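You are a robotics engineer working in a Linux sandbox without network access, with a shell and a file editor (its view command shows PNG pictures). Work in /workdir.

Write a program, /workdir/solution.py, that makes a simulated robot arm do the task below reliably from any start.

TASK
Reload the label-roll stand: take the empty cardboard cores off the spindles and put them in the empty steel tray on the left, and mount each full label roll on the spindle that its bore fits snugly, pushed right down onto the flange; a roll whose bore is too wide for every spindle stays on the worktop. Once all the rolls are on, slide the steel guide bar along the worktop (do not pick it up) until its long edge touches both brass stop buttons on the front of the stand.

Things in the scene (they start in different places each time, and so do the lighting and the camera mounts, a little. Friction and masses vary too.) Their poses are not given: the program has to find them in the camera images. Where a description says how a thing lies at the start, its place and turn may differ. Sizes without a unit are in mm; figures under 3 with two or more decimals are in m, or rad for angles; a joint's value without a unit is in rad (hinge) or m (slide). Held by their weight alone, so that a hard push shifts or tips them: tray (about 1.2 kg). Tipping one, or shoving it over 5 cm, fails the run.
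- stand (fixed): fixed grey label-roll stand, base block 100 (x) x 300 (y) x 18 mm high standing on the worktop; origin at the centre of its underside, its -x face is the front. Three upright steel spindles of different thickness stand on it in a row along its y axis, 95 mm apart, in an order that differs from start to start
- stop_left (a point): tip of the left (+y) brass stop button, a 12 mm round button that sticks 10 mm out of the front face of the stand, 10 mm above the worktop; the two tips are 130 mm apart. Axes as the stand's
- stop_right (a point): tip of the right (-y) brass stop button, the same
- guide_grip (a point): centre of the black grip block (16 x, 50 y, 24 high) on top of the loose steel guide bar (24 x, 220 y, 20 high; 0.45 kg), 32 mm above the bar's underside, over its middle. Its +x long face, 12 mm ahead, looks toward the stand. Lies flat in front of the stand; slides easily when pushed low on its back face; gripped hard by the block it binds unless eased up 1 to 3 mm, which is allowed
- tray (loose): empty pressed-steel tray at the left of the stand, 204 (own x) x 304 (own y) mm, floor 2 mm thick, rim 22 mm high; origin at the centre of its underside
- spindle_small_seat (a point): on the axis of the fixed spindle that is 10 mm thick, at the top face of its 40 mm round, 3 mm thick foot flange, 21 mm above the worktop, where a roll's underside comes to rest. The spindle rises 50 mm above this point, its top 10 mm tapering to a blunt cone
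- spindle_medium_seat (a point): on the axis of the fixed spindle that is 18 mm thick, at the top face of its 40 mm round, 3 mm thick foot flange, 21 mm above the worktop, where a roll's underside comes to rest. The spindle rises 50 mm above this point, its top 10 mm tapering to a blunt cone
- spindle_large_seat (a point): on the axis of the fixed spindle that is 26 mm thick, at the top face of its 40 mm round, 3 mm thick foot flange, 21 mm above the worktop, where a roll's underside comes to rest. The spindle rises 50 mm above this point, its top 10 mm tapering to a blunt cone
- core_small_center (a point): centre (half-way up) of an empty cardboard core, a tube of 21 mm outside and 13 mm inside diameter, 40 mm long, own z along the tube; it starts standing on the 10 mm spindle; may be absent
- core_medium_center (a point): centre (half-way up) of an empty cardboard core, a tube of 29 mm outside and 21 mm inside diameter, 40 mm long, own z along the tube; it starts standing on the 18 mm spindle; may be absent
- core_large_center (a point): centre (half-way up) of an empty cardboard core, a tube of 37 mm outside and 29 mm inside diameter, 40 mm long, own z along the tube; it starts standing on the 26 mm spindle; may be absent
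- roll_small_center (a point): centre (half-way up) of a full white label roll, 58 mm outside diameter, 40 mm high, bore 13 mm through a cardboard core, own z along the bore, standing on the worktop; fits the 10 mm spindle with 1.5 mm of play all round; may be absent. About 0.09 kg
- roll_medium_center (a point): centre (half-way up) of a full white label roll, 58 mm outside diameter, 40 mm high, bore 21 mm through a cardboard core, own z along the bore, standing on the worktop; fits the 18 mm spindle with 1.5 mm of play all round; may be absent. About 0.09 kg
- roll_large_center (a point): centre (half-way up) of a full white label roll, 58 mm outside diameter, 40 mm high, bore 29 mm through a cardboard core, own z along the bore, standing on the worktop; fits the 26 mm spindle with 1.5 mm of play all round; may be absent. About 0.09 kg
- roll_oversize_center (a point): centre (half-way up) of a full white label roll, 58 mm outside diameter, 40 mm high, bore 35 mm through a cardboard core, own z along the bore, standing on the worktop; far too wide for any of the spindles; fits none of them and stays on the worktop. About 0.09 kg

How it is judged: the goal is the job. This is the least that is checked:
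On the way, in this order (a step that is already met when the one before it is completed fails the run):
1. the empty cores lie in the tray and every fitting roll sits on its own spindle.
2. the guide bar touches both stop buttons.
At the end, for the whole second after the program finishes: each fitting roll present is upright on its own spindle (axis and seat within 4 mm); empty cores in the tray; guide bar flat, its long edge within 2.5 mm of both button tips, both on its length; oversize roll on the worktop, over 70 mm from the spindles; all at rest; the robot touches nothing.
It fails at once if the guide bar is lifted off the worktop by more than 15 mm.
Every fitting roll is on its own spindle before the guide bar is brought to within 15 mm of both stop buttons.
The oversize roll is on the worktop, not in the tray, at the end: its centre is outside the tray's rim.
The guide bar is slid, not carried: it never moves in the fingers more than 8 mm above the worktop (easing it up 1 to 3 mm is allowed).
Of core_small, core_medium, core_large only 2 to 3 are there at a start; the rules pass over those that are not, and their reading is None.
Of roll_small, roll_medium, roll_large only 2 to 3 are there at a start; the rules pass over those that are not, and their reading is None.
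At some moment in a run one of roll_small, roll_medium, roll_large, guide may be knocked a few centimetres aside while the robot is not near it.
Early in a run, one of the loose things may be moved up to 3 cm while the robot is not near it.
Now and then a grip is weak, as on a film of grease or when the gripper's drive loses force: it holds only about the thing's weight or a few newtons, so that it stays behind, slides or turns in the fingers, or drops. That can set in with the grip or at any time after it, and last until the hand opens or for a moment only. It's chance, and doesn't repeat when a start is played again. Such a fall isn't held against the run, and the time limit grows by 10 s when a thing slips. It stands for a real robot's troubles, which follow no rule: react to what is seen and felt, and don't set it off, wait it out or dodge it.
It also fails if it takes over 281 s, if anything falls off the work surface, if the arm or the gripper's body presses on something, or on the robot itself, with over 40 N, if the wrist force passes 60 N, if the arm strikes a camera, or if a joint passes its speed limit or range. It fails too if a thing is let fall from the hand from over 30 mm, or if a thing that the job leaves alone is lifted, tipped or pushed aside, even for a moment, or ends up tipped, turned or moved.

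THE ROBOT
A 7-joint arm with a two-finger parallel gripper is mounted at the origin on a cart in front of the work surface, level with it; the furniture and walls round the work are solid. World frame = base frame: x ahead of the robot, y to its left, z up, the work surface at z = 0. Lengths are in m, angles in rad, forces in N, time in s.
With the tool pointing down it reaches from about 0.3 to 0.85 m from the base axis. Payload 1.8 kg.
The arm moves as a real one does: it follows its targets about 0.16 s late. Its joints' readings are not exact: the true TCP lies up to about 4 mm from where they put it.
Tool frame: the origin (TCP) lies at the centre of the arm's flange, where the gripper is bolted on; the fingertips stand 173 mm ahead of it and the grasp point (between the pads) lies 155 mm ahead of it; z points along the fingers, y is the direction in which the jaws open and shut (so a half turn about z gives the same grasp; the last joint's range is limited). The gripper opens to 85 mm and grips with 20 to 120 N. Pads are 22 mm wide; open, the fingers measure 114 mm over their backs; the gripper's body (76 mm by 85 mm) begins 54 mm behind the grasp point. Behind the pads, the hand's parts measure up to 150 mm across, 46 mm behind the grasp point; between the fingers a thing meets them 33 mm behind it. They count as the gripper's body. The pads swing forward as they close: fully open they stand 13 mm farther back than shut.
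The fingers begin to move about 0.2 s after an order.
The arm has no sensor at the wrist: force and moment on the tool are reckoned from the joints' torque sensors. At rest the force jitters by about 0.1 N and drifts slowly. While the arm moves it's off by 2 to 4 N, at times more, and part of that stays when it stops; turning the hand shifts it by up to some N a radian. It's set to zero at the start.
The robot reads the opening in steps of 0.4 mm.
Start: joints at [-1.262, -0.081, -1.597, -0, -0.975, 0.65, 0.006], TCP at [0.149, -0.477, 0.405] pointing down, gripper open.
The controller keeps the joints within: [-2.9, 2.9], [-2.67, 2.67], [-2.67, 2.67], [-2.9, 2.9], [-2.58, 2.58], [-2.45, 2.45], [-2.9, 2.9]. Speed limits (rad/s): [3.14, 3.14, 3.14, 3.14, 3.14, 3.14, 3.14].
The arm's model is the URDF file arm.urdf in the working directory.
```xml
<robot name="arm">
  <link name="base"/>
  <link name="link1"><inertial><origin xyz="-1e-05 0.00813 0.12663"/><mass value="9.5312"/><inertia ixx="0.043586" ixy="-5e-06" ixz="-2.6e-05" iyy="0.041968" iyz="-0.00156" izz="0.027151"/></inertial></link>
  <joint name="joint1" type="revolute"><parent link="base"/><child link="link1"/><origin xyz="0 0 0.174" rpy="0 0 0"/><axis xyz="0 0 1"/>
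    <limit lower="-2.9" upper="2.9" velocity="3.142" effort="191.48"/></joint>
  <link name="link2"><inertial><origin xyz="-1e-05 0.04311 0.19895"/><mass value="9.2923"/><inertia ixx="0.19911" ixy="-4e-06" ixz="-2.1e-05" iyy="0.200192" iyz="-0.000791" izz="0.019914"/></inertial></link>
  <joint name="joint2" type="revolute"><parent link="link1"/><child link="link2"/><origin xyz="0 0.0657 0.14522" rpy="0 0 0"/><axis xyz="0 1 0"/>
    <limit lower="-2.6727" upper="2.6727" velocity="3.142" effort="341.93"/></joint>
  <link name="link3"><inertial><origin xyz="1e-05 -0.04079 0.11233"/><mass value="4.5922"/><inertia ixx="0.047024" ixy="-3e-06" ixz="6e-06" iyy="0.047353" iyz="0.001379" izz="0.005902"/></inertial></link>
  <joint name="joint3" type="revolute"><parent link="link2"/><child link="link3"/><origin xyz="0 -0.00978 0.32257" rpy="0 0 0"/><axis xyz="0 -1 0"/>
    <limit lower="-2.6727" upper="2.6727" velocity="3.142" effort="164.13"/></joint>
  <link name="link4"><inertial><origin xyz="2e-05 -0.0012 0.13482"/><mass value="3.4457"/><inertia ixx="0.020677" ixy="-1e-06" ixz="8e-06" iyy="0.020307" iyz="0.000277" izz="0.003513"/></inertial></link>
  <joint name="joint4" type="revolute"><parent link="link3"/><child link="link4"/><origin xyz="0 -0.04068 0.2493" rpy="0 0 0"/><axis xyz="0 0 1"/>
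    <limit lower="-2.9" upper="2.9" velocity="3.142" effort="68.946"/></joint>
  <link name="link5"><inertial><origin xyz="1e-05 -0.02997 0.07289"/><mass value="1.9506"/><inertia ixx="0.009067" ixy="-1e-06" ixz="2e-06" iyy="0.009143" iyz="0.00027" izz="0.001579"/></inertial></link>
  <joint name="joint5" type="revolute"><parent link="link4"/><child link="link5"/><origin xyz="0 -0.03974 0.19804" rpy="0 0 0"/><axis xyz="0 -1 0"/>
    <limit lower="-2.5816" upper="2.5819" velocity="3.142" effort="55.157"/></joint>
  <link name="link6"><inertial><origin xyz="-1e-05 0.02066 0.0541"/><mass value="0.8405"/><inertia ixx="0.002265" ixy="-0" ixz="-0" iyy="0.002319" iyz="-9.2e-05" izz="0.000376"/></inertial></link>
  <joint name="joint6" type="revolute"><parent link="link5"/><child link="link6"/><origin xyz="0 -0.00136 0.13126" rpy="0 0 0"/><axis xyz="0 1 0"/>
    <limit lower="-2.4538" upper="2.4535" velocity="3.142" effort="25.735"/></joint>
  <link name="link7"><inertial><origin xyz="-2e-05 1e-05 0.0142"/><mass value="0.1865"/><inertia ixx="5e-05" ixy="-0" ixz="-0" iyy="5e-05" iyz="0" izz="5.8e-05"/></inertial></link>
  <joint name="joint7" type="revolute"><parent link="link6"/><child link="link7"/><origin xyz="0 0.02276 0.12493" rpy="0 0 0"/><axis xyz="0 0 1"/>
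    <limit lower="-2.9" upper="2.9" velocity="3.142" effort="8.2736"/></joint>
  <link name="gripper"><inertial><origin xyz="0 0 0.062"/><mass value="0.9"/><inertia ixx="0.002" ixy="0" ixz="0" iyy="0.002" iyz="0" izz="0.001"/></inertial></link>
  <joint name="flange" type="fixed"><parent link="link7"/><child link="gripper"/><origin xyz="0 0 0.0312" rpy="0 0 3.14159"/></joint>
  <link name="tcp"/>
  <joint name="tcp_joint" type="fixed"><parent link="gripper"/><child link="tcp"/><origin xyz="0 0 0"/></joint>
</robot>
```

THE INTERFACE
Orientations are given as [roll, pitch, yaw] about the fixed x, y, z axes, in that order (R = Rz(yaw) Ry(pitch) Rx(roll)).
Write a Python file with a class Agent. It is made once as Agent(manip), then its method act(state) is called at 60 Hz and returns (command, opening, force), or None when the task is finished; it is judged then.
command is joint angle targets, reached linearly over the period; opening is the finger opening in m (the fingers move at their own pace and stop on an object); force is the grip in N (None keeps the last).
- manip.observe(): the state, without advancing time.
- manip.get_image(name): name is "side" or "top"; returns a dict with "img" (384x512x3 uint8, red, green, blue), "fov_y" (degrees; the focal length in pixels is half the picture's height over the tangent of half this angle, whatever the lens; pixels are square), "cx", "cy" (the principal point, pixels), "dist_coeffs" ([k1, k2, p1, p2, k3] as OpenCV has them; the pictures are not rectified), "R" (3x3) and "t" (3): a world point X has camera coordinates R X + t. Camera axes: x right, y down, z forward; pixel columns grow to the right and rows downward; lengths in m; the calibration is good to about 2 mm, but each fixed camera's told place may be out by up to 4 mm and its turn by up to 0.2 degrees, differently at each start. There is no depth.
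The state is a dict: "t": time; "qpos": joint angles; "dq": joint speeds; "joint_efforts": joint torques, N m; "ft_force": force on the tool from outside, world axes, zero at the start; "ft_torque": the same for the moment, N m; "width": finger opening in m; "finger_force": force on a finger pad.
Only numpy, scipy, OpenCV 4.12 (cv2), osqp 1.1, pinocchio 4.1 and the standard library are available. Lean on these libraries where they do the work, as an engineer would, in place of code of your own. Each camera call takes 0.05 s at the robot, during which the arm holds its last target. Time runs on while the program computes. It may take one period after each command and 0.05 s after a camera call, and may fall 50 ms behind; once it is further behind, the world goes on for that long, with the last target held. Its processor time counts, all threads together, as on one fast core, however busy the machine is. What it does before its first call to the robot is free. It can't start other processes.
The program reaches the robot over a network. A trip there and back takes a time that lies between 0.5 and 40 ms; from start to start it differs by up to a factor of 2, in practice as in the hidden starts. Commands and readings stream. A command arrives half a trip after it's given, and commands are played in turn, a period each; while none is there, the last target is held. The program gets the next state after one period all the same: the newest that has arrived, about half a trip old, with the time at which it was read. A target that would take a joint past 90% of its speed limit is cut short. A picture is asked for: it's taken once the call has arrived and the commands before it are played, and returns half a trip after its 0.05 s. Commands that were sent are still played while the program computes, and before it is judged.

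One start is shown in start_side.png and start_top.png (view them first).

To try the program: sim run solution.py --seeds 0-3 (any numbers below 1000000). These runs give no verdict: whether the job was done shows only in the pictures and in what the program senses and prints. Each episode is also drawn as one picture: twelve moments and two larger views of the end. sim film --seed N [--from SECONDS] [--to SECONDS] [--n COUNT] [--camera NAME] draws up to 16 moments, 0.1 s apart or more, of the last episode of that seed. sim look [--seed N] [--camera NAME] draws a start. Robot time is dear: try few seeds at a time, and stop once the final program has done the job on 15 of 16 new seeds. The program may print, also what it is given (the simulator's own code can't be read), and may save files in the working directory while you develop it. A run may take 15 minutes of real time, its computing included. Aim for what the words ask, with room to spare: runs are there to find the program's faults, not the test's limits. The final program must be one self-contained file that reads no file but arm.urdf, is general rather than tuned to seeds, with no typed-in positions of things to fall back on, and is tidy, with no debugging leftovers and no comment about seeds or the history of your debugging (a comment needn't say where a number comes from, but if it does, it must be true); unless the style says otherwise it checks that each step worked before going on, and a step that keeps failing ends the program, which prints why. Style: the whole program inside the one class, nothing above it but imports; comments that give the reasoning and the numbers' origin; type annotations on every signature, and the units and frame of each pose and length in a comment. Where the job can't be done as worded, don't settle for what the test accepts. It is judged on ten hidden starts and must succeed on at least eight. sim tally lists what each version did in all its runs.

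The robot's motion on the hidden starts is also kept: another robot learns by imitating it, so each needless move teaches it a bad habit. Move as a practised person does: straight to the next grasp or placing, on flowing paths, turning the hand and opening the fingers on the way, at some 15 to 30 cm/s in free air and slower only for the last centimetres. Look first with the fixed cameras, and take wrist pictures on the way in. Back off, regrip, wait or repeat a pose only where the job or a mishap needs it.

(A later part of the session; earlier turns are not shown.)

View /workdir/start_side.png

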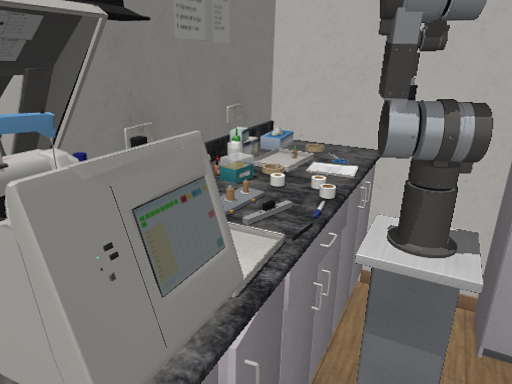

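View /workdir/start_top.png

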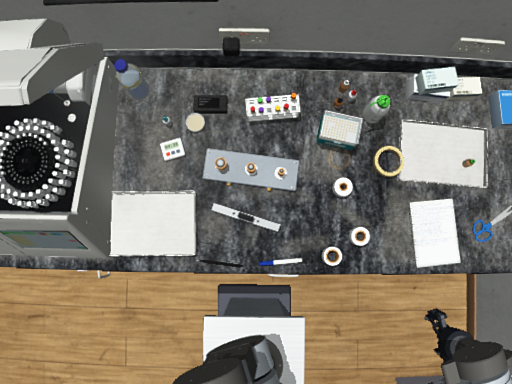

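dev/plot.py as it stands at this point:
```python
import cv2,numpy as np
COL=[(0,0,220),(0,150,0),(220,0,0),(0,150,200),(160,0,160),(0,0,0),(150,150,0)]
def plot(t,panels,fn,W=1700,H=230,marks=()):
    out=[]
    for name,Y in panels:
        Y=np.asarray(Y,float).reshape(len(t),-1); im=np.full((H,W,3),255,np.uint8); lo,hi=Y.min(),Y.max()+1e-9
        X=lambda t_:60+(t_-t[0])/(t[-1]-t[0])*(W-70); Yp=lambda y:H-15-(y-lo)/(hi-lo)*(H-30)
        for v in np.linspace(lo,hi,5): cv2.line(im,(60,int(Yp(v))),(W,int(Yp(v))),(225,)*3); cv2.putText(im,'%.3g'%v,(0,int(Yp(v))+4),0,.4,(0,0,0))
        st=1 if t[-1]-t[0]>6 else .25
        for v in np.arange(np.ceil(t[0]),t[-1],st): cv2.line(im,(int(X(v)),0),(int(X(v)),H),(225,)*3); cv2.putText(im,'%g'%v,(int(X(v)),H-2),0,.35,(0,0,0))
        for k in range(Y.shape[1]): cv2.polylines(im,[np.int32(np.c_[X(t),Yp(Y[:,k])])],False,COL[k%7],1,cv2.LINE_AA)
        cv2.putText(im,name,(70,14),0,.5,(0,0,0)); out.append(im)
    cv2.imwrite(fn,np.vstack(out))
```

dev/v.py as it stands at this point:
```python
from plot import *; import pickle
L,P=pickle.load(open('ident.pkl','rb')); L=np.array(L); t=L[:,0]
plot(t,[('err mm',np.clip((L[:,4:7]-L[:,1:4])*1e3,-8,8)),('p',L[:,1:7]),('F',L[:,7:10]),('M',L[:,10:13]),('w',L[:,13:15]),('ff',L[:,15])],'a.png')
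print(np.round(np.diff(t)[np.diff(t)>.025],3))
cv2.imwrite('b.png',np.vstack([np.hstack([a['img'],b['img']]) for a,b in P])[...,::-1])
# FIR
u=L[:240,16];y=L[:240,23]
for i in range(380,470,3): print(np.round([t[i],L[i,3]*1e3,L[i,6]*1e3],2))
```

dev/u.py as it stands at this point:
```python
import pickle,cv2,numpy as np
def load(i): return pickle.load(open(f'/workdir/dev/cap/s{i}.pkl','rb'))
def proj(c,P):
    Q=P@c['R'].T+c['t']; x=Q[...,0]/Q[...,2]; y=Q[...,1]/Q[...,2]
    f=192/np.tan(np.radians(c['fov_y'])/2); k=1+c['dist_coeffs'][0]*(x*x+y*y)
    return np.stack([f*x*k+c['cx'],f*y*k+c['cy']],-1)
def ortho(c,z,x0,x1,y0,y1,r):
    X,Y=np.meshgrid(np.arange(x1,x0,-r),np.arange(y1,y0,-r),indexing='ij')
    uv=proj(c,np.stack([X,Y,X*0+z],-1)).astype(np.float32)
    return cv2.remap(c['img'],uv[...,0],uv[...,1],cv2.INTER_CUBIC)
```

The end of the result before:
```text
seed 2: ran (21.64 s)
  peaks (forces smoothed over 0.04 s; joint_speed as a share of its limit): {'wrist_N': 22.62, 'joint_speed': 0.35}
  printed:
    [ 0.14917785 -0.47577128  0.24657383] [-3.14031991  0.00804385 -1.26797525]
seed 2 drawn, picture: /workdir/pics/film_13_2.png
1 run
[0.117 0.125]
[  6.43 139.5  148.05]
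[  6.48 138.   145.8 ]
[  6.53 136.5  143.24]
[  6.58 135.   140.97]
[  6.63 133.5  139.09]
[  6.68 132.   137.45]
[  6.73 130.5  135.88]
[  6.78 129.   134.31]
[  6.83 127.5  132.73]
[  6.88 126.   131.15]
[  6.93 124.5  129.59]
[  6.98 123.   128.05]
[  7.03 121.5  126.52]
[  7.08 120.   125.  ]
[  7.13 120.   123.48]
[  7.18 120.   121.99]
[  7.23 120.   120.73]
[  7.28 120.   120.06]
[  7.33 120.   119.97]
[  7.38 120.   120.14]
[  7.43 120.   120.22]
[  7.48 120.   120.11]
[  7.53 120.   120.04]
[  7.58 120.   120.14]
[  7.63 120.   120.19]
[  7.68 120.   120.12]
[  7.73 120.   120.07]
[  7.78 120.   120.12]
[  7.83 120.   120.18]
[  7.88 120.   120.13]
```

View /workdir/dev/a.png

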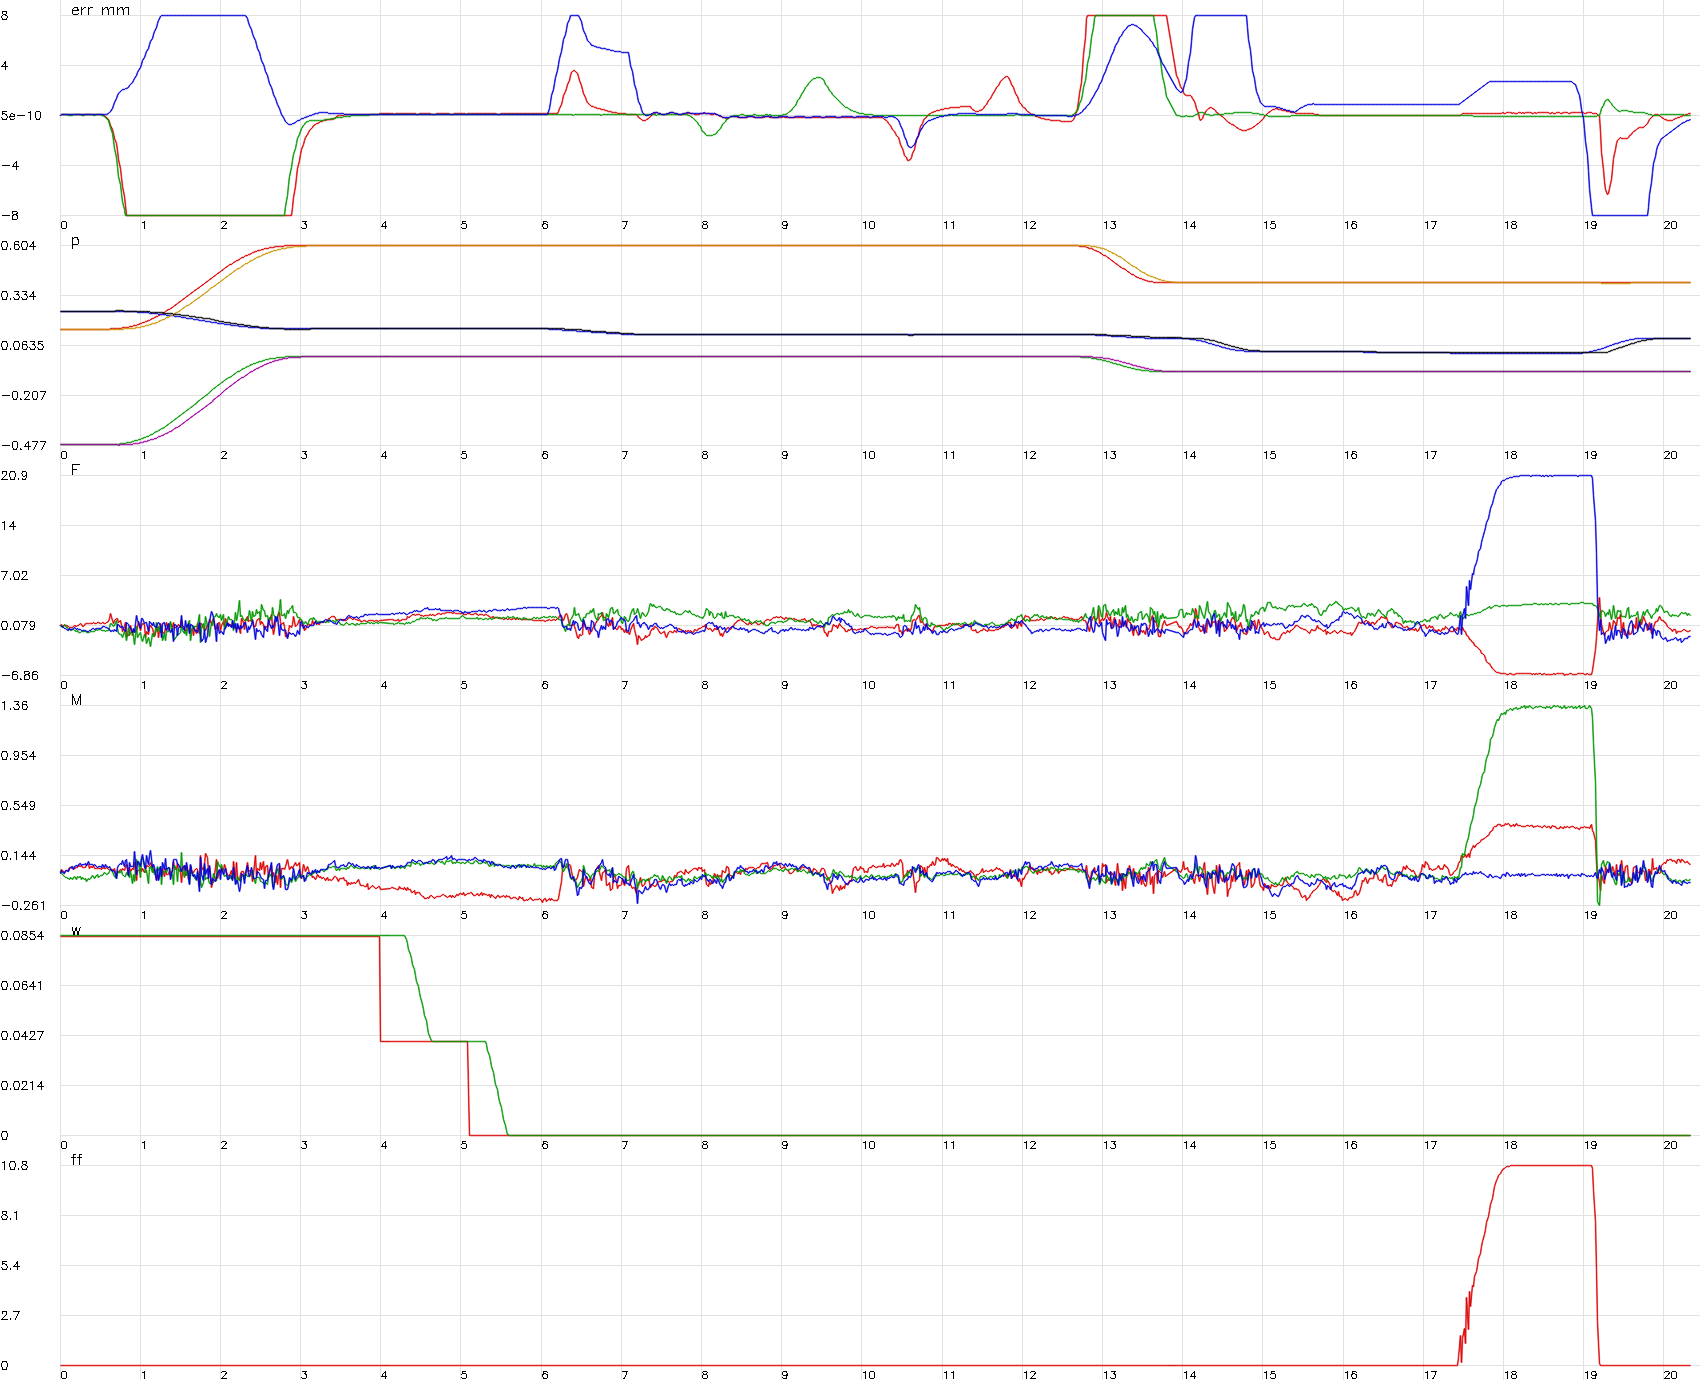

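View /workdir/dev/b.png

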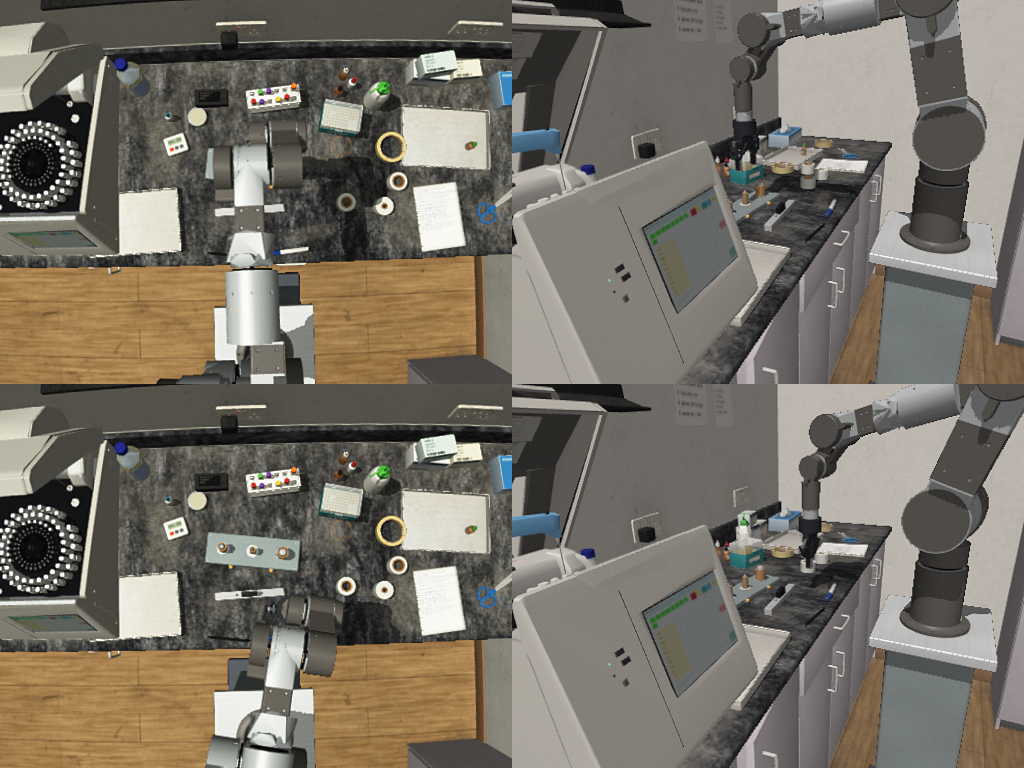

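```bash
cd /workdir/dev; cat > v.py <<'E'
from plot import *; import pickle
L,P=pickle.load(open('ident.pkl','rb')); L=np.array(L); t=L[:,0]
def seg(a,b,fn):
    m=(t>a)&(t<b); l=L[m]
    pn=[]
    for j in (0,1,2,4):
        qc=l[:,16+j]; qd=np.interp(l[:,0]-.165,t,L[:,16+j])
        pn.append((f'q{j+1} mrad cmd, delayed, meas',np.c_[qc,qd,l[:,23+j]]*1e3-qc[0]*1e3))
    pn.append(('e',np.array([(l[:,23+j]-np.interp(l[:,0]-.165,t,L[:,16+j]))*1e3 for j in (0,1,2,4)]).T))
    pn.append(('exyz',np.array([(l[:,4+j]-np.interp(l[:,0]-.165,t,L[:,1+j]))*1e3 for j in (0,1,2)]).T))
    plot(l[:,0],pn,fn)
seg(5.8,12.5,'a.png');seg(12.3,20.3,'b.png')
print(L[[0,200,1000],16:23].round(2), L[1080,1:7])
E
python3 v.py
```

View /workdir/dev/a.png

View /workdir/dev/b.png

```text
[[-1.26 -0.08 -1.6   0.   -0.98  0.65  0.01]
 [ 0.01  0.24 -1.48 -0.   -0.77  0.65  0.07]
 [-0.19 -0.23 -2.25 -0.   -0.47  0.65 -0.12]] [ 0.4        -0.08        0.01783333  0.40016306 -0.08009652  0.0204822 ]
```

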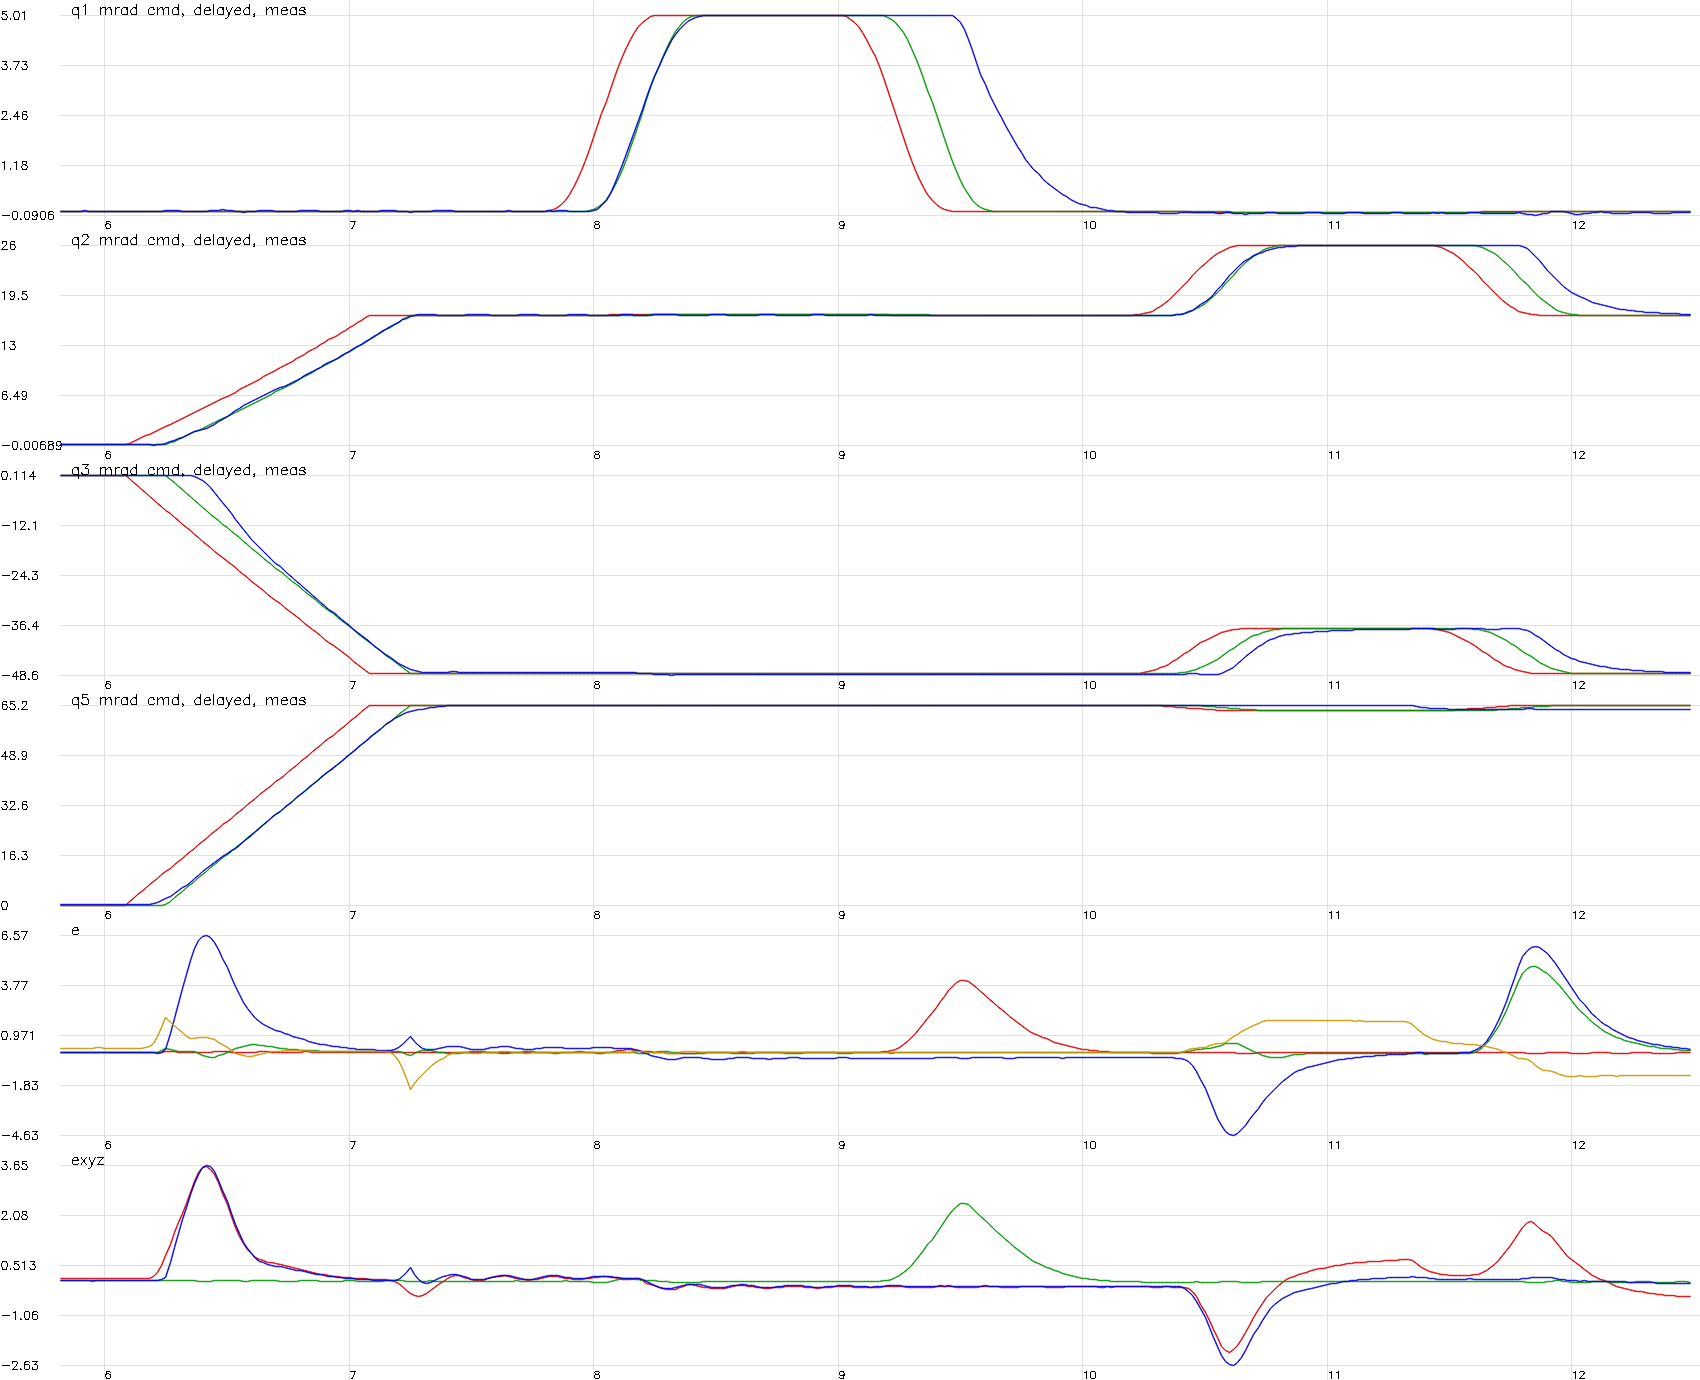

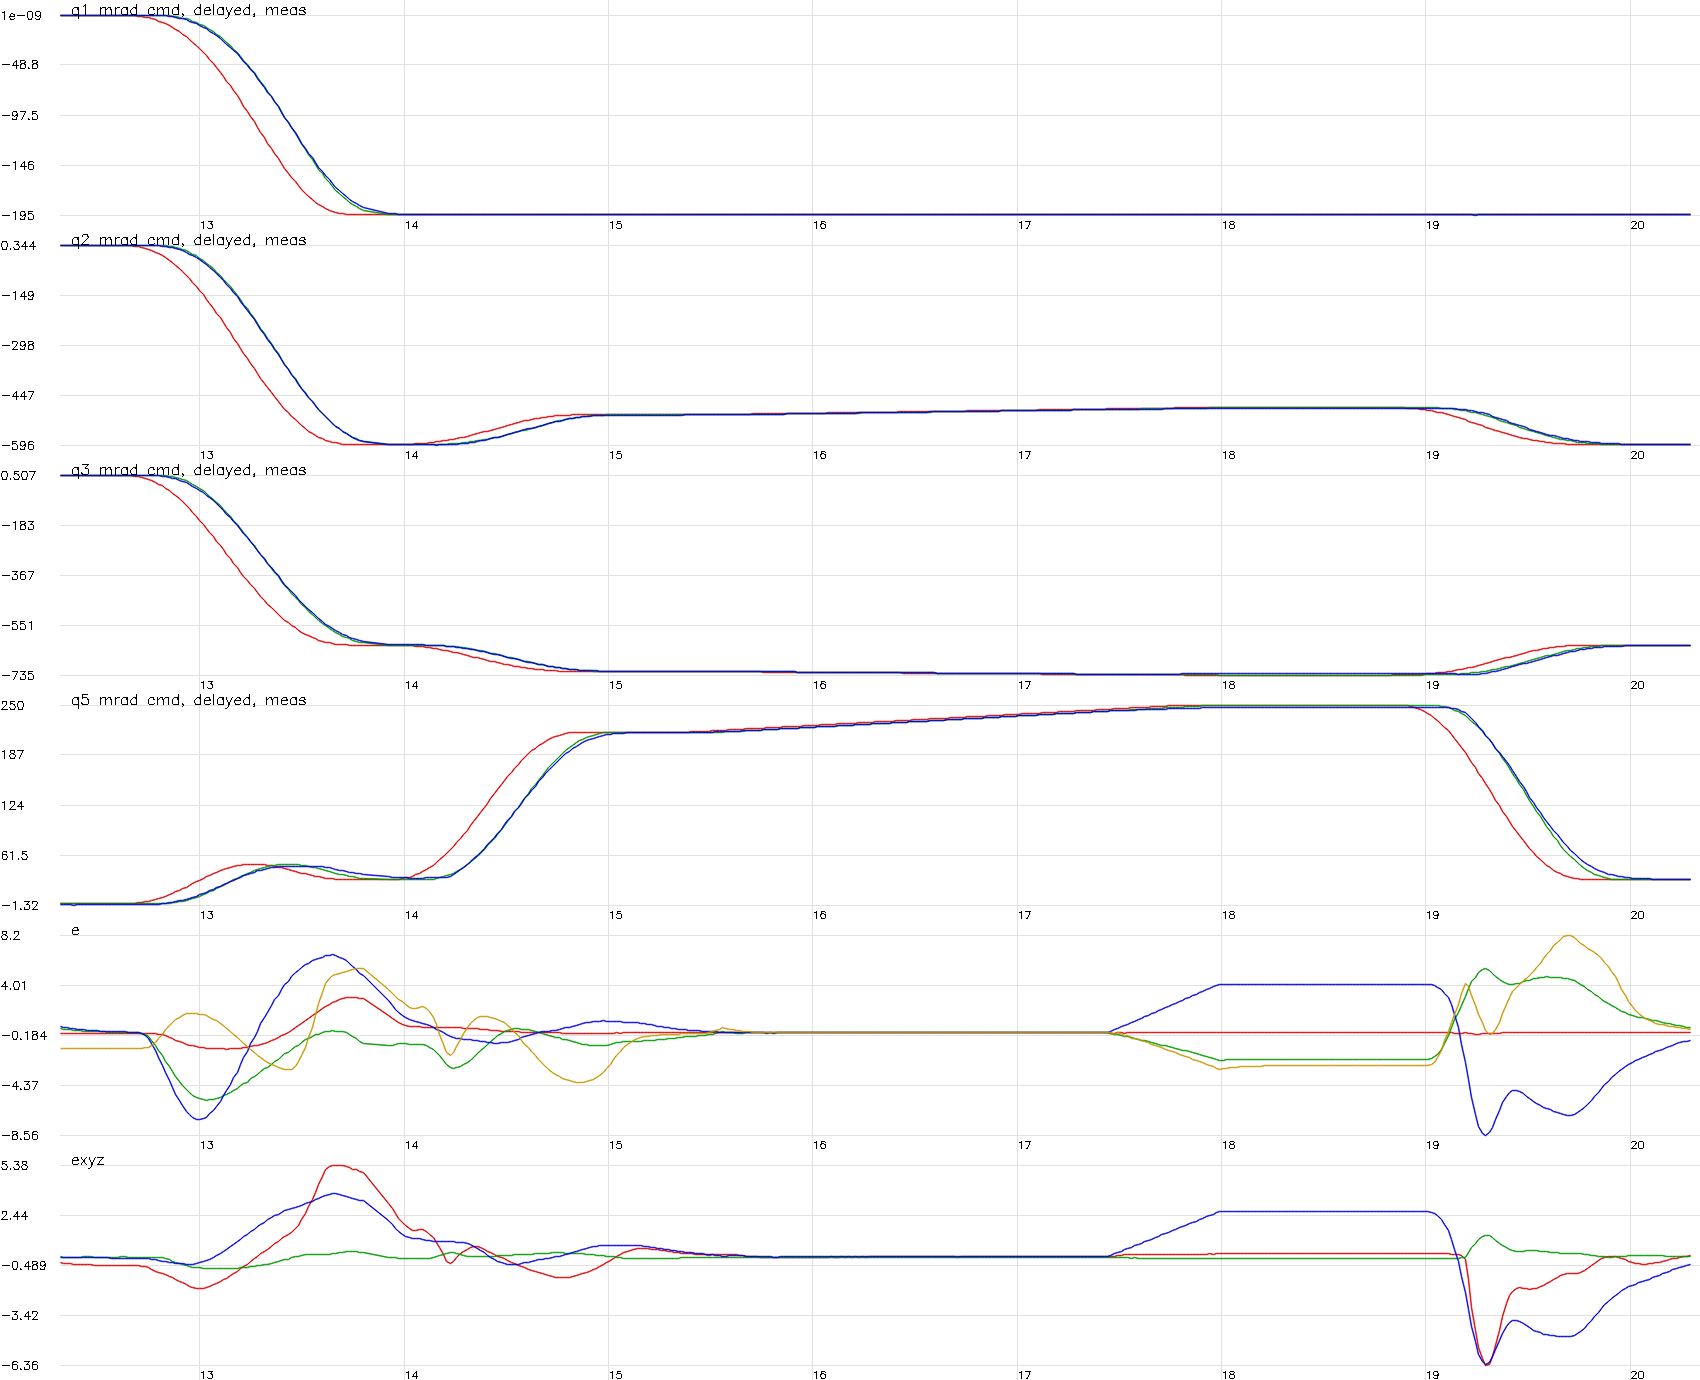

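```bash
cd /workdir/dev; cat > per.py <<'E'
import cv2, numpy as np
class P:
    BORE = {"small": 0.013, "medium": 0.021, "large": 0.029, "oversize": 0.035}
    AREA=(0.28,0.76,-0.56,0.50); CELL=0.0025
    def _project(self, view, points):
        cam = points @ view["R"].T + view["t"]
        x, y = cam[..., 0] / cam[..., 2], cam[..., 1] / cam[..., 2]
        k1, k2, p1, p2, k3 = view["dist_coeffs"]
        r2 = x * x + y * y
        radial = 1 + r2 * (k1 + r2 * (k2 + r2 * k3))
        focal = view["img"].shape[0] / 2 / np.tan(np.radians(view["fov_y"]) / 2)
        u = focal * (x * radial + 2 * p1 * x * y + p2 * (r2 + 2 * x * x)) + view["cx"]
        v = focal * (y * radial + 2 * p2 * x * y + p1 * (r2 + 2 * y * y)) + view["cy"]
        return u.astype(np.float32), v.astype(np.float32)
    def _sample(self, view, xy, z):
        u, v = self._project(view, np.concatenate([xy, np.full(xy.shape[:-1] + (1,), z)], -1))
        return cv2.remap(view["rgb"], u, v, cv2.INTER_LINEAR, borderMode=cv2.BORDER_REPLICATE)
    def _rot(self,a): return np.array([[np.cos(a),-np.sin(a)],[np.sin(a),np.cos(a)]])
    def _grid(self, centre, half, cell, yaw=0.):
        nx,ny=np.round(np.array(half)/cell).astype(int)
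        return np.stack(np.meshgrid(np.arange(-nx,nx+1),np.arange(-ny,ny+1),indexing="ij"),-1)*cell@self._rot(yaw).T+centre
    def _edge_offsets(self, view, points, normals, z, reach, weights):
        steps=np.arange(-reach,reach+1e-6,0.0005)
        profile=self._sample(view,points[:,None]+steps[:,None]*normals[:,None],z)@weights
        fall=np.maximum(-np.gradient(cv2.GaussianBlur(profile,(9,1),2),axis=1),0)
        peak=fall.max(1,keepdims=True)
        w=np.maximum(fall-0.6*peak,0)*(np.abs(steps-steps[fall.argmax(1)][:,None])<0.004)+1e-9
        return w@steps/w.sum(1)
    def _robust(self,A,b):
        w=np.ones(len(b))
        for _ in range(6):
            x=np.linalg.lstsq(A*w[:,None],b*w,rcond=None)[0]
            r=b-A@x; w=1/np.sqrt(1+(r/0.0008)**2)
        return x,np.mean(np.abs(r)<0.0015)
    def _find_box(self,view,size,z,centre,half,yaws,open_end=False):
        cell=0.004; best=(-1e9,None)
        hx,hy=np.round(np.array(size)/2/cell).astype(int)
        span=np.array(half)+np.hypot(*size)/2+0.02
        grid=self._grid(centre,span,cell)
        grey=np.log(self._sample(view,grid,z).mean(-1)+10)
        mid=np.array(grey.shape)//2
        nx,ny=np.round(np.array(half)/cell).astype(int)
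        for yaw in yaws:
            M=cv2.getRotationMatrix2D((float(mid[1]),float(mid[0])),-np.degrees(yaw),1)
            im=cv2.warpAffine(grey,M,grey.shape[::-1],borderMode=cv2.BORDER_REPLICATE)
            along,across=cv2.blur(im,(hy-1,1)),cv2.blur(im,(1,2*hx-1))
            at=lambda a,i,j:a[mid[0]-nx+i:mid[0]+nx+1+i,mid[1]-ny+j:mid[1]+ny+1+j]
            sides=[at(along,s*(hx-1),t*hy//2)-at(along,s*(hx+2),t*hy//2) for s in(-1,1) for t in (-1,1)]
            sides+=[at(across,0,s*(hy-2))-at(across,0,s*(hy+2)) for s in ((-1,) if open_end else (-1,1))]
            score=np.min(sides,0)+0.3*np.mean(sides,0)
            i,j=np.unravel_index(score.argmax(),score.shape)
            if score[i,j]>best[0]: best=(score[i,j],np.r_[centre+self._rot(yaw)@[(i-nx)*cell,(j-ny)*cell],yaw])
        score,pose=best
        a,b=np.array(size)/2
        u=np.linspace(-.92,.92,40); v=np.linspace(-.7,.7,max(5,int(40*a/b)))
        pts=np.vstack([np.c_[u*0+s*a,u*b] for s in(-1,1)]+[np.c_[v*a,v*0+s*b] for s in ((-1,) if open_end else (-1,1))])
        nrm=np.sign(pts)*np.isclose(np.abs(pts),[a,b])
        for reach in (0.010,0.006):
            R=self._rot(pose[2]); p,n=pts@R.T,nrm@R.T
            d=self._edge_offsets(view,p+pose[:2],n,z,reach,np.ones(3)/3)
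            x,q=self._robust(np.c_[n,p[:,0]*n[:,1]-p[:,1]*n[:,0],np.ones(len(d))],d)
            pose=pose+x[:3]
        return pose,score,q,x[3]
    def _card(self,rgb):
        return (rgb[...,0]-rgb[...,2])/(rgb[...,0]+rgb[...,2]+20)
    def _ring(self,view,xy,z):
        g=self._grid(xy,(0.024,0.024),0.001)
        c=self._card(self._sample(view,g,z)); r=np.linalg.norm(g-xy,axis=-1)
        w=np.maximum(c-0.15,0)*(r<0.024)
        return w.sum(), (w*r).sum()/(w.sum()+1e-9), ((w[...,None]*g).sum((0,1))/(w.sum()+1e-9)-xy)
    def _find_rolls(self,view,z=0.04):
        cell=0.003
        g=self._grid(np.array([0.52,-0.05]),(0.27,0.55),cell)
        rgb=self._sample(view,g,z); blue=np.log(rgb[...,2]+10)
        def shifted(im,r,n):
            pad=cv2.copyMakeBorder(im,14,14,14,14,cv2.BORDER_REPLICATE)
            a=np.arange(n)*2*np.pi/n
            return np.array([pad[14+i:14+i+im.shape[0],14+j:14+j+im.shape[1]] for i,j in np.round(np.c_[np.cos(a),np.sin(a)]*r/cell).astype(int)])
        white=shifted(blue,0.025,16)
        score=np.minimum(white.min(0)-cv2.blur(blue,(3,3)),(white-shifted(blue,0.035,16)).mean(0))
        out=[]
        a=np.arange(48)*np.pi/24; n=np.c_[np.cos(a),np.sin(a)]
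        for _ in range(8):
            i,j=np.unravel_index(score.argmax(),score.shape); s=score[i,j]
            if s<0.15: break
            score[np.linalg.norm(g-g[i,j],axis=-1)<0.045]=0
            c=g[i,j]; r=0.016
            for reach in (0.011,0.006,0.005):
                d=self._edge_offsets(view,c+r*n,-n,z,reach,np.array([0,0,1.]))
                x,q=self._robust(np.c_[-n,-np.ones(48)],d); c=c+x[:2]; r+=x[2]
            d=self._edge_offsets(view,c+.029*n,n,z,.005,np.ones(3)/3)
            x,q2=self._robust(np.c_[n,np.ones(48)],d)
            card=self._card(self._sample(view,(c+(r-0.002)*n)[None],z)).mean()
            out.append((c,r*2e3,s,q,q2,card,x*1e3))
        return out
E
cat > v.py <<'E'
from u import *; from per import P; import time
np.set_printoptions(precision=3,suppress=True,linewidth=200)
p=P()
views=[load(i)['top'][0] for i in range(12)]+[a for a,b in pickle.load(open('ident.pkl','rb'))[1]]
for i,v in enumerate(views):
    v['rgb']=v['img'].astype(np.float32); t=time.process_time()
    st=p._find_box(v,(.1,.3),.018,np.array([.58,0]),(.2,.25),np.radians(np.arange(-30,31,3)))
    t1=time.process_time()
    bar=p._find_box(v,(.024,.22),.02,st[0][:2]-[.14,0],(.14,.16),np.radians(np.arange(-60,61,2.5)))
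    t2=time.process_time()
    tr=p._find_box(v,(.204,.304),.022,st[0][:2]+[-.15,.33],(.16,.16),np.radians(np.arange(-30,31,3)),True)
    t3=time.process_time()
    ro=p._find_rolls(v); t4=time.process_time()
    print(i,np.diff([t,t1,t2,t3,t4]))
    for n,b in(('stand',st),('bar',bar),('tray',tr)): print('  ',n,b[0],np.array([b[1],b[2],b[3]*1e3]))
    for k in(-1,0,1):
        a,r,o=p._ring(v,st[0][:2]+p._rot(st[0][2])@[0,.095*k],.061); print('   ring',np.r_[a,r*1e3,o*1e3],end='')
    print()
    for r in ro: print('   roll',r[0],np.array(r[1:6]),r[6])
E
OMP_NUM_THREADS=1 OPENBLAS_NUM_THREADS=1 python3 v.py
```

```text
0 [0.034 0.031 0.024 0.062]
   stand [ 0.631 -0.005  0.135] [ 0.529  0.962 -1.412]
   bar [ 0.492 -0.006  0.286] [0.985 0.967 0.15 ]
   tray [0.435 0.294 0.077] [ 0.918  0.623 -1.456]
   ring [55.249  8.513 -3.829  1.635]   ring [124.248  16.458  -4.57    0.649]   ring [86.195 12.462 -3.863 -1.168]
   roll [ 0.33 -0.32] [26.964  1.349  1.     1.     0.358] [-0.005  0.014 -0.094]
   roll [ 0.52  -0.232] [41.487  1.298  1.     1.     0.342] [ 0.315  0.215 -0.06 ]
   roll [ 0.435 -0.374] [19.751  1.174  1.     1.     0.364] [ 0.075  0.355 -0.272]
   roll [ 0.536 -0.433] [35.049  1.134  1.     1.     0.34 ] [ 0.122 -0.306 -0.245]
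   roll [ 0.302 -0.023] [26.992  0.178  0.438  0.312  0.003] [-0.582  0.809 -0.743]
   roll [ 0.628 -0.357] [34.14   0.172  0.646  0.479  0.103] [ 0.171  0.185 -0.043]
   roll [ 0.564 -0.232] [35.316  0.157  0.688  0.542  0.058] [-0.692  1.184 -1.103]
   roll [ 0.273 -0.08 ] [24.052  0.151  0.521  0.583  0.198] [-0.809 -1.361 -1.474]
1 [0.027 0.028 0.021 0.045]
   stand [ 0.638 -0.035 -0.148] [ 0.832  0.962 -0.997]
   bar [ 0.502 -0.031 -0.368] [1.063 1.    0.361]
   tray [0.448 0.324 0.058] [0.968 0.736 0.387]
   ring [67.516 12.766 -4.876  0.705]   ring [42.273  8.749 -4.405 -0.967]   ring [88.906 17.065 -6.418 -4.07 ]
   roll [ 0.551 -0.392] [19.052  1.255  1.     1.     0.321] [ 0.018 -0.703  0.47 ]
   roll [ 0.488 -0.201] [41.368  1.251  1.     1.     0.312] [-0.019  0.817  0.379]
   roll [ 0.539 -0.3  ] [26.871  1.066  1.     1.     0.305] [ 0.567 -0.557  0.419]
   roll [ 0.437 -0.438] [35.479  0.897  1.     1.     0.304] [-0.188  0.185  0.242]
   roll [ 0.306 -0.031] [29.892  0.229  0.75   0.458 -0.02 ] [-0.928 -0.64  -1.43 ]
   roll [ 0.534 -0.188] [37.16   0.21   0.625  0.542  0.007] [ 0.326 -1.489  0.075]
2 [0.029 0.028 0.021 0.042]
   stand [ 0.6    0.024 -0.122] [ 0.922  0.972 -0.945]
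   bar [0.463 0.037 0.045] [1.078 0.956 0.188]
   tray [0.43  0.412 0.052] [ 0.51   0.632 -2.161]
   ring [86.869 16.579 -5.408 -1.927]   ring [36.541  8.404 -4.197 -2.462]   ring [63.28  12.84  -4.615 -5.284]
   roll [ 0.478 -0.269] [35.426  1.271  1.     1.     0.315] [ 0.244 -0.285  0.121]
   roll [ 0.462 -0.391] [19.656  1.137  1.     1.     0.317] [ 0.319 -0.011 -0.027]
   roll [ 0.54 -0.44] [40.894  0.96   1.     1.     0.309] [0.486 0.239 0.081]
   roll [ 0.306 -0.014] [28.663  0.222  0.646  0.562 -0.005] [-0.406 -1.127 -1.577]
   roll [ 0.346 -0.012] [32.348  0.153  0.542  0.646  0.004] [-1.263  0.842 -1.525]
   roll [0.323 0.281] [31.693  0.15   0.542  0.542  0.025] [ 2.752 -0.152 -0.199]
3 [0.027 0.025 0.021 0.041]
   stand [ 0.61  -0.052  0.025] [ 0.811  0.991 -1.413]
   bar [ 0.467 -0.077 -0.076] [1.259 0.956 0.146]
   tray [ 0.485  0.316 -0.009] [1.053 0.849 0.224]
   ring [59.323 16.369 -5.117  3.4  ]   ring [   0.       0.    -609.95    51.846]   ring [21.375  8.456 -5.412 -2.189]
   roll [ 0.478 -0.363] [26.984  1.326  1.     1.     0.253] [0.556 0.33  0.201]
   roll [ 0.399 -0.426] [18.718  1.008  1.     1.     0.282] [0.152 0.061 0.011]
   roll [ 0.506 -0.271] [41.133  0.971  1.     1.     0.26 ] [ 0.099 -0.56   0.263]
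   roll [ 0.303 -0.036] [28.599  0.252  0.75   0.542 -0.014] [ 0.094 -1.618 -1.563]
   roll [ 0.481 -0.153] [18.149  0.236  0.792  0.521 -0.021] [-1.022 -0.715  0.625]
4 [0.027 0.029 0.023 0.049]
   stand [ 0.656  0.02  -0.065] [ 0.763  0.943 -1.569]
   bar [0.505 0.051 0.158] [0.905 0.944 0.127]
   tray [ 0.461  0.366 -0.078] [ 0.634  0.481 -1.817]
   ring [87.65  12.345 -4.145  2.23 ]   ring [48.497  8.399 -4.466 -0.077]   ring [114.148  16.583  -5.557  -2.184]
   roll [ 0.52  -0.259] [19.082  1.348  0.958  1.     0.332] [ 0.662 -0.84   0.007]
   roll [ 0.541 -0.406] [40.09   1.283  1.     1.     0.341] [ 0.279 -0.09   0.151]
   roll [ 0.628 -0.214] [26.866  1.02   0.979  1.     0.317] [ 0.568 -0.581 -0.117]
   roll [ 0.302 -0.028] [25.14   0.232  0.583  0.542  0.028] [-2.542  2.173 -1.039]
   roll [ 0.491 -0.006] [19.774  0.177  0.792  0.458  0.042] [1.051 1.487 1.252]
   roll [ 0.724 -0.148] [21.615  0.172  0.75   0.417  0.049] [-0.465  1.008  0.603]
5 [0.03  0.029 0.022 0.061]
   stand [ 0.65  -0.027 -0.13 ] [ 0.8    0.981 -1.351]
   bar [ 0.511 -0.036 -0.112] [0.815 0.956 0.124]
   tray [ 0.473  0.315 -0.025] [ 0.828  0.896 -3.129]
   ring [34.536  8.338 -4.608  1.577]   ring [74.939 16.309 -6.753  0.236]   ring [54.168 12.582 -5.968 -2.561]
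   roll [ 0.479 -0.318] [18.531  1.102  1.     1.     0.292] [ 0.169 -0.637  0.005]
   roll [ 0.447 -0.238] [40.901  1.088  1.     1.     0.296] [ 0.434 -0.477 -0.065]
   roll [ 0.432 -0.414] [35.18   1.007  1.     1.     0.285] [-0.15  -0.822 -0.087]
   roll [ 0.484 -0.104] [14.825  0.253  0.771  0.562 -0.013] [ 0.872 -2.701  0.692]
   roll [ 0.299 -0.014] [26.457  0.21   0.646  0.438  0.02 ] [-2.37  -0.344 -1.179]
   roll [0.489 0.005] [31.234  0.201  0.708  0.542  0.017] [-1.936  0.346  1.038]
   roll [ 0.636 -0.027] [17.085  0.183  0.562  0.438  0.188] [-0.318 -0.439 -0.465]
   roll [ 0.442 -0.372] [29.966  0.18   0.458  0.458  0.026] [-0.431 -1.277  0.682]
6 [0.03  0.031 0.023 0.048]
   stand [ 0.641 -0.013 -0.035] [ 0.838  0.991 -1.201]
   bar [0.486 0.004 0.201] [1.038 0.967 0.139]
   tray [ 0.441  0.345 -0.076] [0.699 0.67  0.395]
   ring [54.233 16.331 -6.122  1.761]   ring [24.458  8.402 -4.681 -0.928]   ring [37.529 12.582 -5.95  -2.909]
   roll [ 0.505 -0.36 ] [19.537  1.268  1.     1.     0.262] [ 0.514  0.34  -0.144]
   roll [ 0.483 -0.197] [42.013  1.23   1.     1.     0.262] [ 0.183  0.42  -0.001]
   roll [ 0.403 -0.455] [27.567  0.942  1.     1.     0.26 ] [-0.305 -0.107 -0.259]
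   roll [ 0.303 -0.024] [30.696  0.229  0.562  0.354 -0.014] [ 0.783 -0.759 -0.367]
   roll [ 0.532 -0.19 ] [40.849  0.197  0.604  0.458 -0.009] [-0.074 -0.063  0.124]
   roll [ 0.623 -0.106] [30.978  0.182  0.729  0.583  0.042] [-1.664  1.045  1.081]
7 [0.031 0.029 0.023 0.045]
   stand [0.648 0.025 0.086] [ 0.813  0.962 -1.369]
   bar [0.505 0.013 0.188] [0.913 0.967 0.521]
   tray [0.465 0.343 0.022] [ 0.792  0.726 -2.043]
   ring [135.461  16.578  -4.799   0.817]   ring [51.244  8.43  -4.507 -1.504]   ring [88.402 12.512 -3.934 -2.953]
   roll [ 0.4   -0.301] [41.545  1.332  1.     1.     0.349] [-0.001 -0.842  0.059]
   roll [ 0.533 -0.347] [34.738  1.29   1.     1.     0.343] [ 0.255 -0.227  0.224]
   roll [ 0.565 -0.187] [26.77   1.215  1.     1.     0.363] [ 0.33  -0.475  0.115]
   roll [ 0.295 -0.027] [41.888  0.218  0.521  0.458  0.096] [0.231 0.632 0.189]
   roll [0.648 0.024] [22.404  0.15   1.     0.604  0.277] [ 3.277  1.016 -0.559]
8 [0.03  0.035 0.023 0.062]
   stand [ 0.653 -0.015  0.082] [ 0.845  0.991 -1.147]
   bar [ 0.502 -0.012  0.232] [1.098 0.978 0.453]
   tray [ 0.442  0.365 -0.108] [ 0.672  0.745 -0.299]
   ring [40.403  8.717 -4.784  0.914]   ring [59.668 12.812 -6.595 -0.673]   ring [89.496 16.772 -7.193 -3.127]
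   roll [ 0.342 -0.257] [34.071  1.571  1.     1.     0.315] [-0.295 -0.475  0.301]
   roll [ 0.461 -0.226] [40.752  1.326  1.     1.     0.306] [ 0.458 -0.236  0.224]
   roll [ 0.472 -0.323] [26.308  1.3    1.     1.     0.306] [ 0.346 -0.179  0.234]
   roll [ 0.608 -0.284] [17.257  1.199  1.     1.     0.342] [-0.061 -0.624  0.306]
   roll [0.628 0.076] [31.793  0.192  0.646  0.417  0.06 ] [ 1.739  1.326 -0.678]
   roll [ 0.724 -0.338] [29.522  0.176  0.521  0.562  0.02 ] [ 0.86   1.806 -0.727]
   roll [ 0.639 -0.017] [30.615  0.168  0.729  0.354  0.058] [-0.869 -0.202 -0.435]
   roll [ 0.5   -0.105] [26.358  0.164  0.562  0.396 -0.002] [-0.188 -1.433  1.849]
9 [0.028 0.029 0.02  0.053]
   stand [ 0.68  -0.002 -0.079] [ 0.656  1.    -1.499]
   bar [ 0.539 -0.017 -0.172] [ 0.955  0.933 -0.007]
   tray [0.473 0.33  0.101] [ 0.837  0.83  -2.902]
   ring [85.071 16.796 -7.438  2.411]   ring [   0.       0.    -680.341    1.512]   ring [35.878  8.642 -5.165 -2.242]
   roll [ 0.598 -0.319] [26.93   1.374  1.     1.     0.272] [ 0.13  -0.759  0.008]
   roll [ 0.431 -0.222] [19.651  1.339  1.     1.     0.277] [ 0.054  0.335 -0.145]
   roll [ 0.488 -0.397] [41.114  1.263  1.     1.     0.284] [ 0.396  0.142 -0.003]
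   roll [ 0.398 -0.324] [35.583  1.249  1.     1.     0.278] [ 0.085 -0.47  -0.184]
   roll [ 0.304 -0.03 ] [28.499  0.305  0.688  0.542  0.006] [-2.734  0.376 -0.428]
   roll [ 0.512 -0.007] [33.507  0.161  0.438  0.5    0.013] [-0.279 -0.771  0.509]
   roll [ 0.499 -0.104] [28.595  0.154  0.562  0.292 -0.006] [ 0.741 -1.267  0.97 ]
10 [0.03  0.029 0.024 0.05 ]
   stand [ 0.632 -0.022 -0.107] [ 0.699  0.953 -1.413]
   bar [0.5   0.022 0.065] [0.852 0.967 0.179]
   tray [0.454 0.352 0.018] [ 0.742  0.67  -1.204]
   ring [   0.       0.    -621.564  116.539]   ring [32.6    8.354 -4.258  0.788]   ring [50.426 12.56  -4.299 -0.009]
   roll [ 0.551 -0.344] [18.917  1.198  1.     1.     0.308] [ 0.429 -0.392  0.096]
   roll [ 0.407 -0.321] [35.654  1.173  1.     1.     0.3  ] [ 0.196 -0.491 -0.054]
   roll [ 0.632 -0.283] [41.019  1.063  1.     1.     0.301] [ 0.165 -0.916  0.081]
   roll [ 0.428 -0.423] [28.106  0.922  1.     1.     0.296] [ 0.122 -0.868 -0.092]
   roll [ 0.303 -0.015] [29.274  0.257  0.521  0.583  0.027] [ 1.126  0.225 -1.996]
   roll [ 0.631 -0.361] [34.12   0.158  0.667  0.458  0.092] [0.057 0.517 0.453]
11 [0.027 0.029 0.018 0.055]
   stand [ 0.636 -0.036 -0.141] [ 0.757  0.962 -1.031]
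   bar [ 0.496 -0.043  0.031] [1.103 0.889 0.108]
   tray [ 0.491  0.311 -0.082] [0.862 0.84  0.134]
   ring [60.171 12.884 -6.164  1.165]   ring [81.674 17.03  -8.093 -1.279]   ring [39.465  9.347 -5.586 -2.701]
   roll [ 0.375 -0.234] [41.998  1.501  1.     0.979  0.31 ] [0.422 0.098 0.415]
   roll [ 0.518 -0.253] [27.196  1.253  1.     0.979  0.319] [ 0.356 -0.234  0.366]
   roll [ 0.45  -0.404] [18.834  1.142  1.     0.917  0.335] [-0.071 -0.406 -0.036]
   roll [0.621 0.034] [27.497  0.256  0.521  0.5   -0.046] [-0.471 -1.5    1.357]
   roll [ 0.516 -0.001] [23.341  0.188  0.604  0.396  0.028] [0.365 0.045 0.083]
   roll [ 0.478 -0.142] [16.685  0.18   0.771  0.5   -0.012] [ 1.447 -0.009  0.758]
   roll [ 0.297 -0.018] [26.812  0.178  0.583  0.521  0.007] [-1.365  0.064 -2.05 ]
   roll [ 0.336 -0.019] [28.339  0.174  0.438  0.438 -0.014] [-1.022  1.245 -1.533]
12 [0.024 0.022 0.019 0.044]
   stand [ 0.743 -0.183  0.119] [0.195 0.425 0.725]
   bar [ 0.51  -0.114  0.507] [ 0.309  0.333 -0.34 ]
   tray [0.559 0.02  0.041] [0.23  0.632 3.247]
   ring [   0.       0.    -754.219  277.425]   ring [   0.       0.    -742.896  183.103]   ring [   0.       0.    -731.574   88.78 ]
   roll [ 0.462 -0.391] [19.714  1.07   1.     1.     0.317] [ 0.214 -0.041 -0.108]
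   roll [ 0.54 -0.44] [40.936  0.959  1.     1.     0.308] [0.479 0.232 0.068]
   roll [ 0.478 -0.269] [36.417  0.897  1.     1.     0.279] [ 0.082 -0.301 -0.142]
   roll [0.317 0.027] [10.162  0.212  0.792  0.625  0.003] [-0.122 -1.909  1.227]
   roll [ 0.307 -0.058] [34.101  0.17   0.688  0.521 -0.014] [-0.224 -0.259 -0.097]
   roll [ 0.284 -0.002] [26.401  0.168  0.354  0.625  0.081] [ 0.108 -0.077  0.019]
13 [0.028 0.027 0.02  0.038]
   stand [ 0.6    0.024 -0.122] [ 0.925  0.972 -0.948]
   bar [0.463 0.037 0.045] [1.081 0.956 0.191]
   tray [0.433 0.414 0.056] [0.514 0.698 0.14 ]
   ring [87.446 16.588 -5.434 -1.921]   ring [36.7    8.422 -4.185 -2.494]   ring [64.04  12.828 -4.587 -5.274]
   roll [ 0.478 -0.269] [35.442  1.273  1.     1.     0.315] [ 0.226 -0.319  0.104]
   roll [ 0.462 -0.391] [19.731  1.14   1.     1.     0.315] [ 0.295 -0.022 -0.036]
   roll [ 0.54 -0.44] [40.924  0.96   1.     1.     0.308] [0.465 0.246 0.069]
   roll [ 0.455 -0.167] [29.838  0.164  0.688  0.688  0.025] [-0.479 -1.312 -0.62 ]
```

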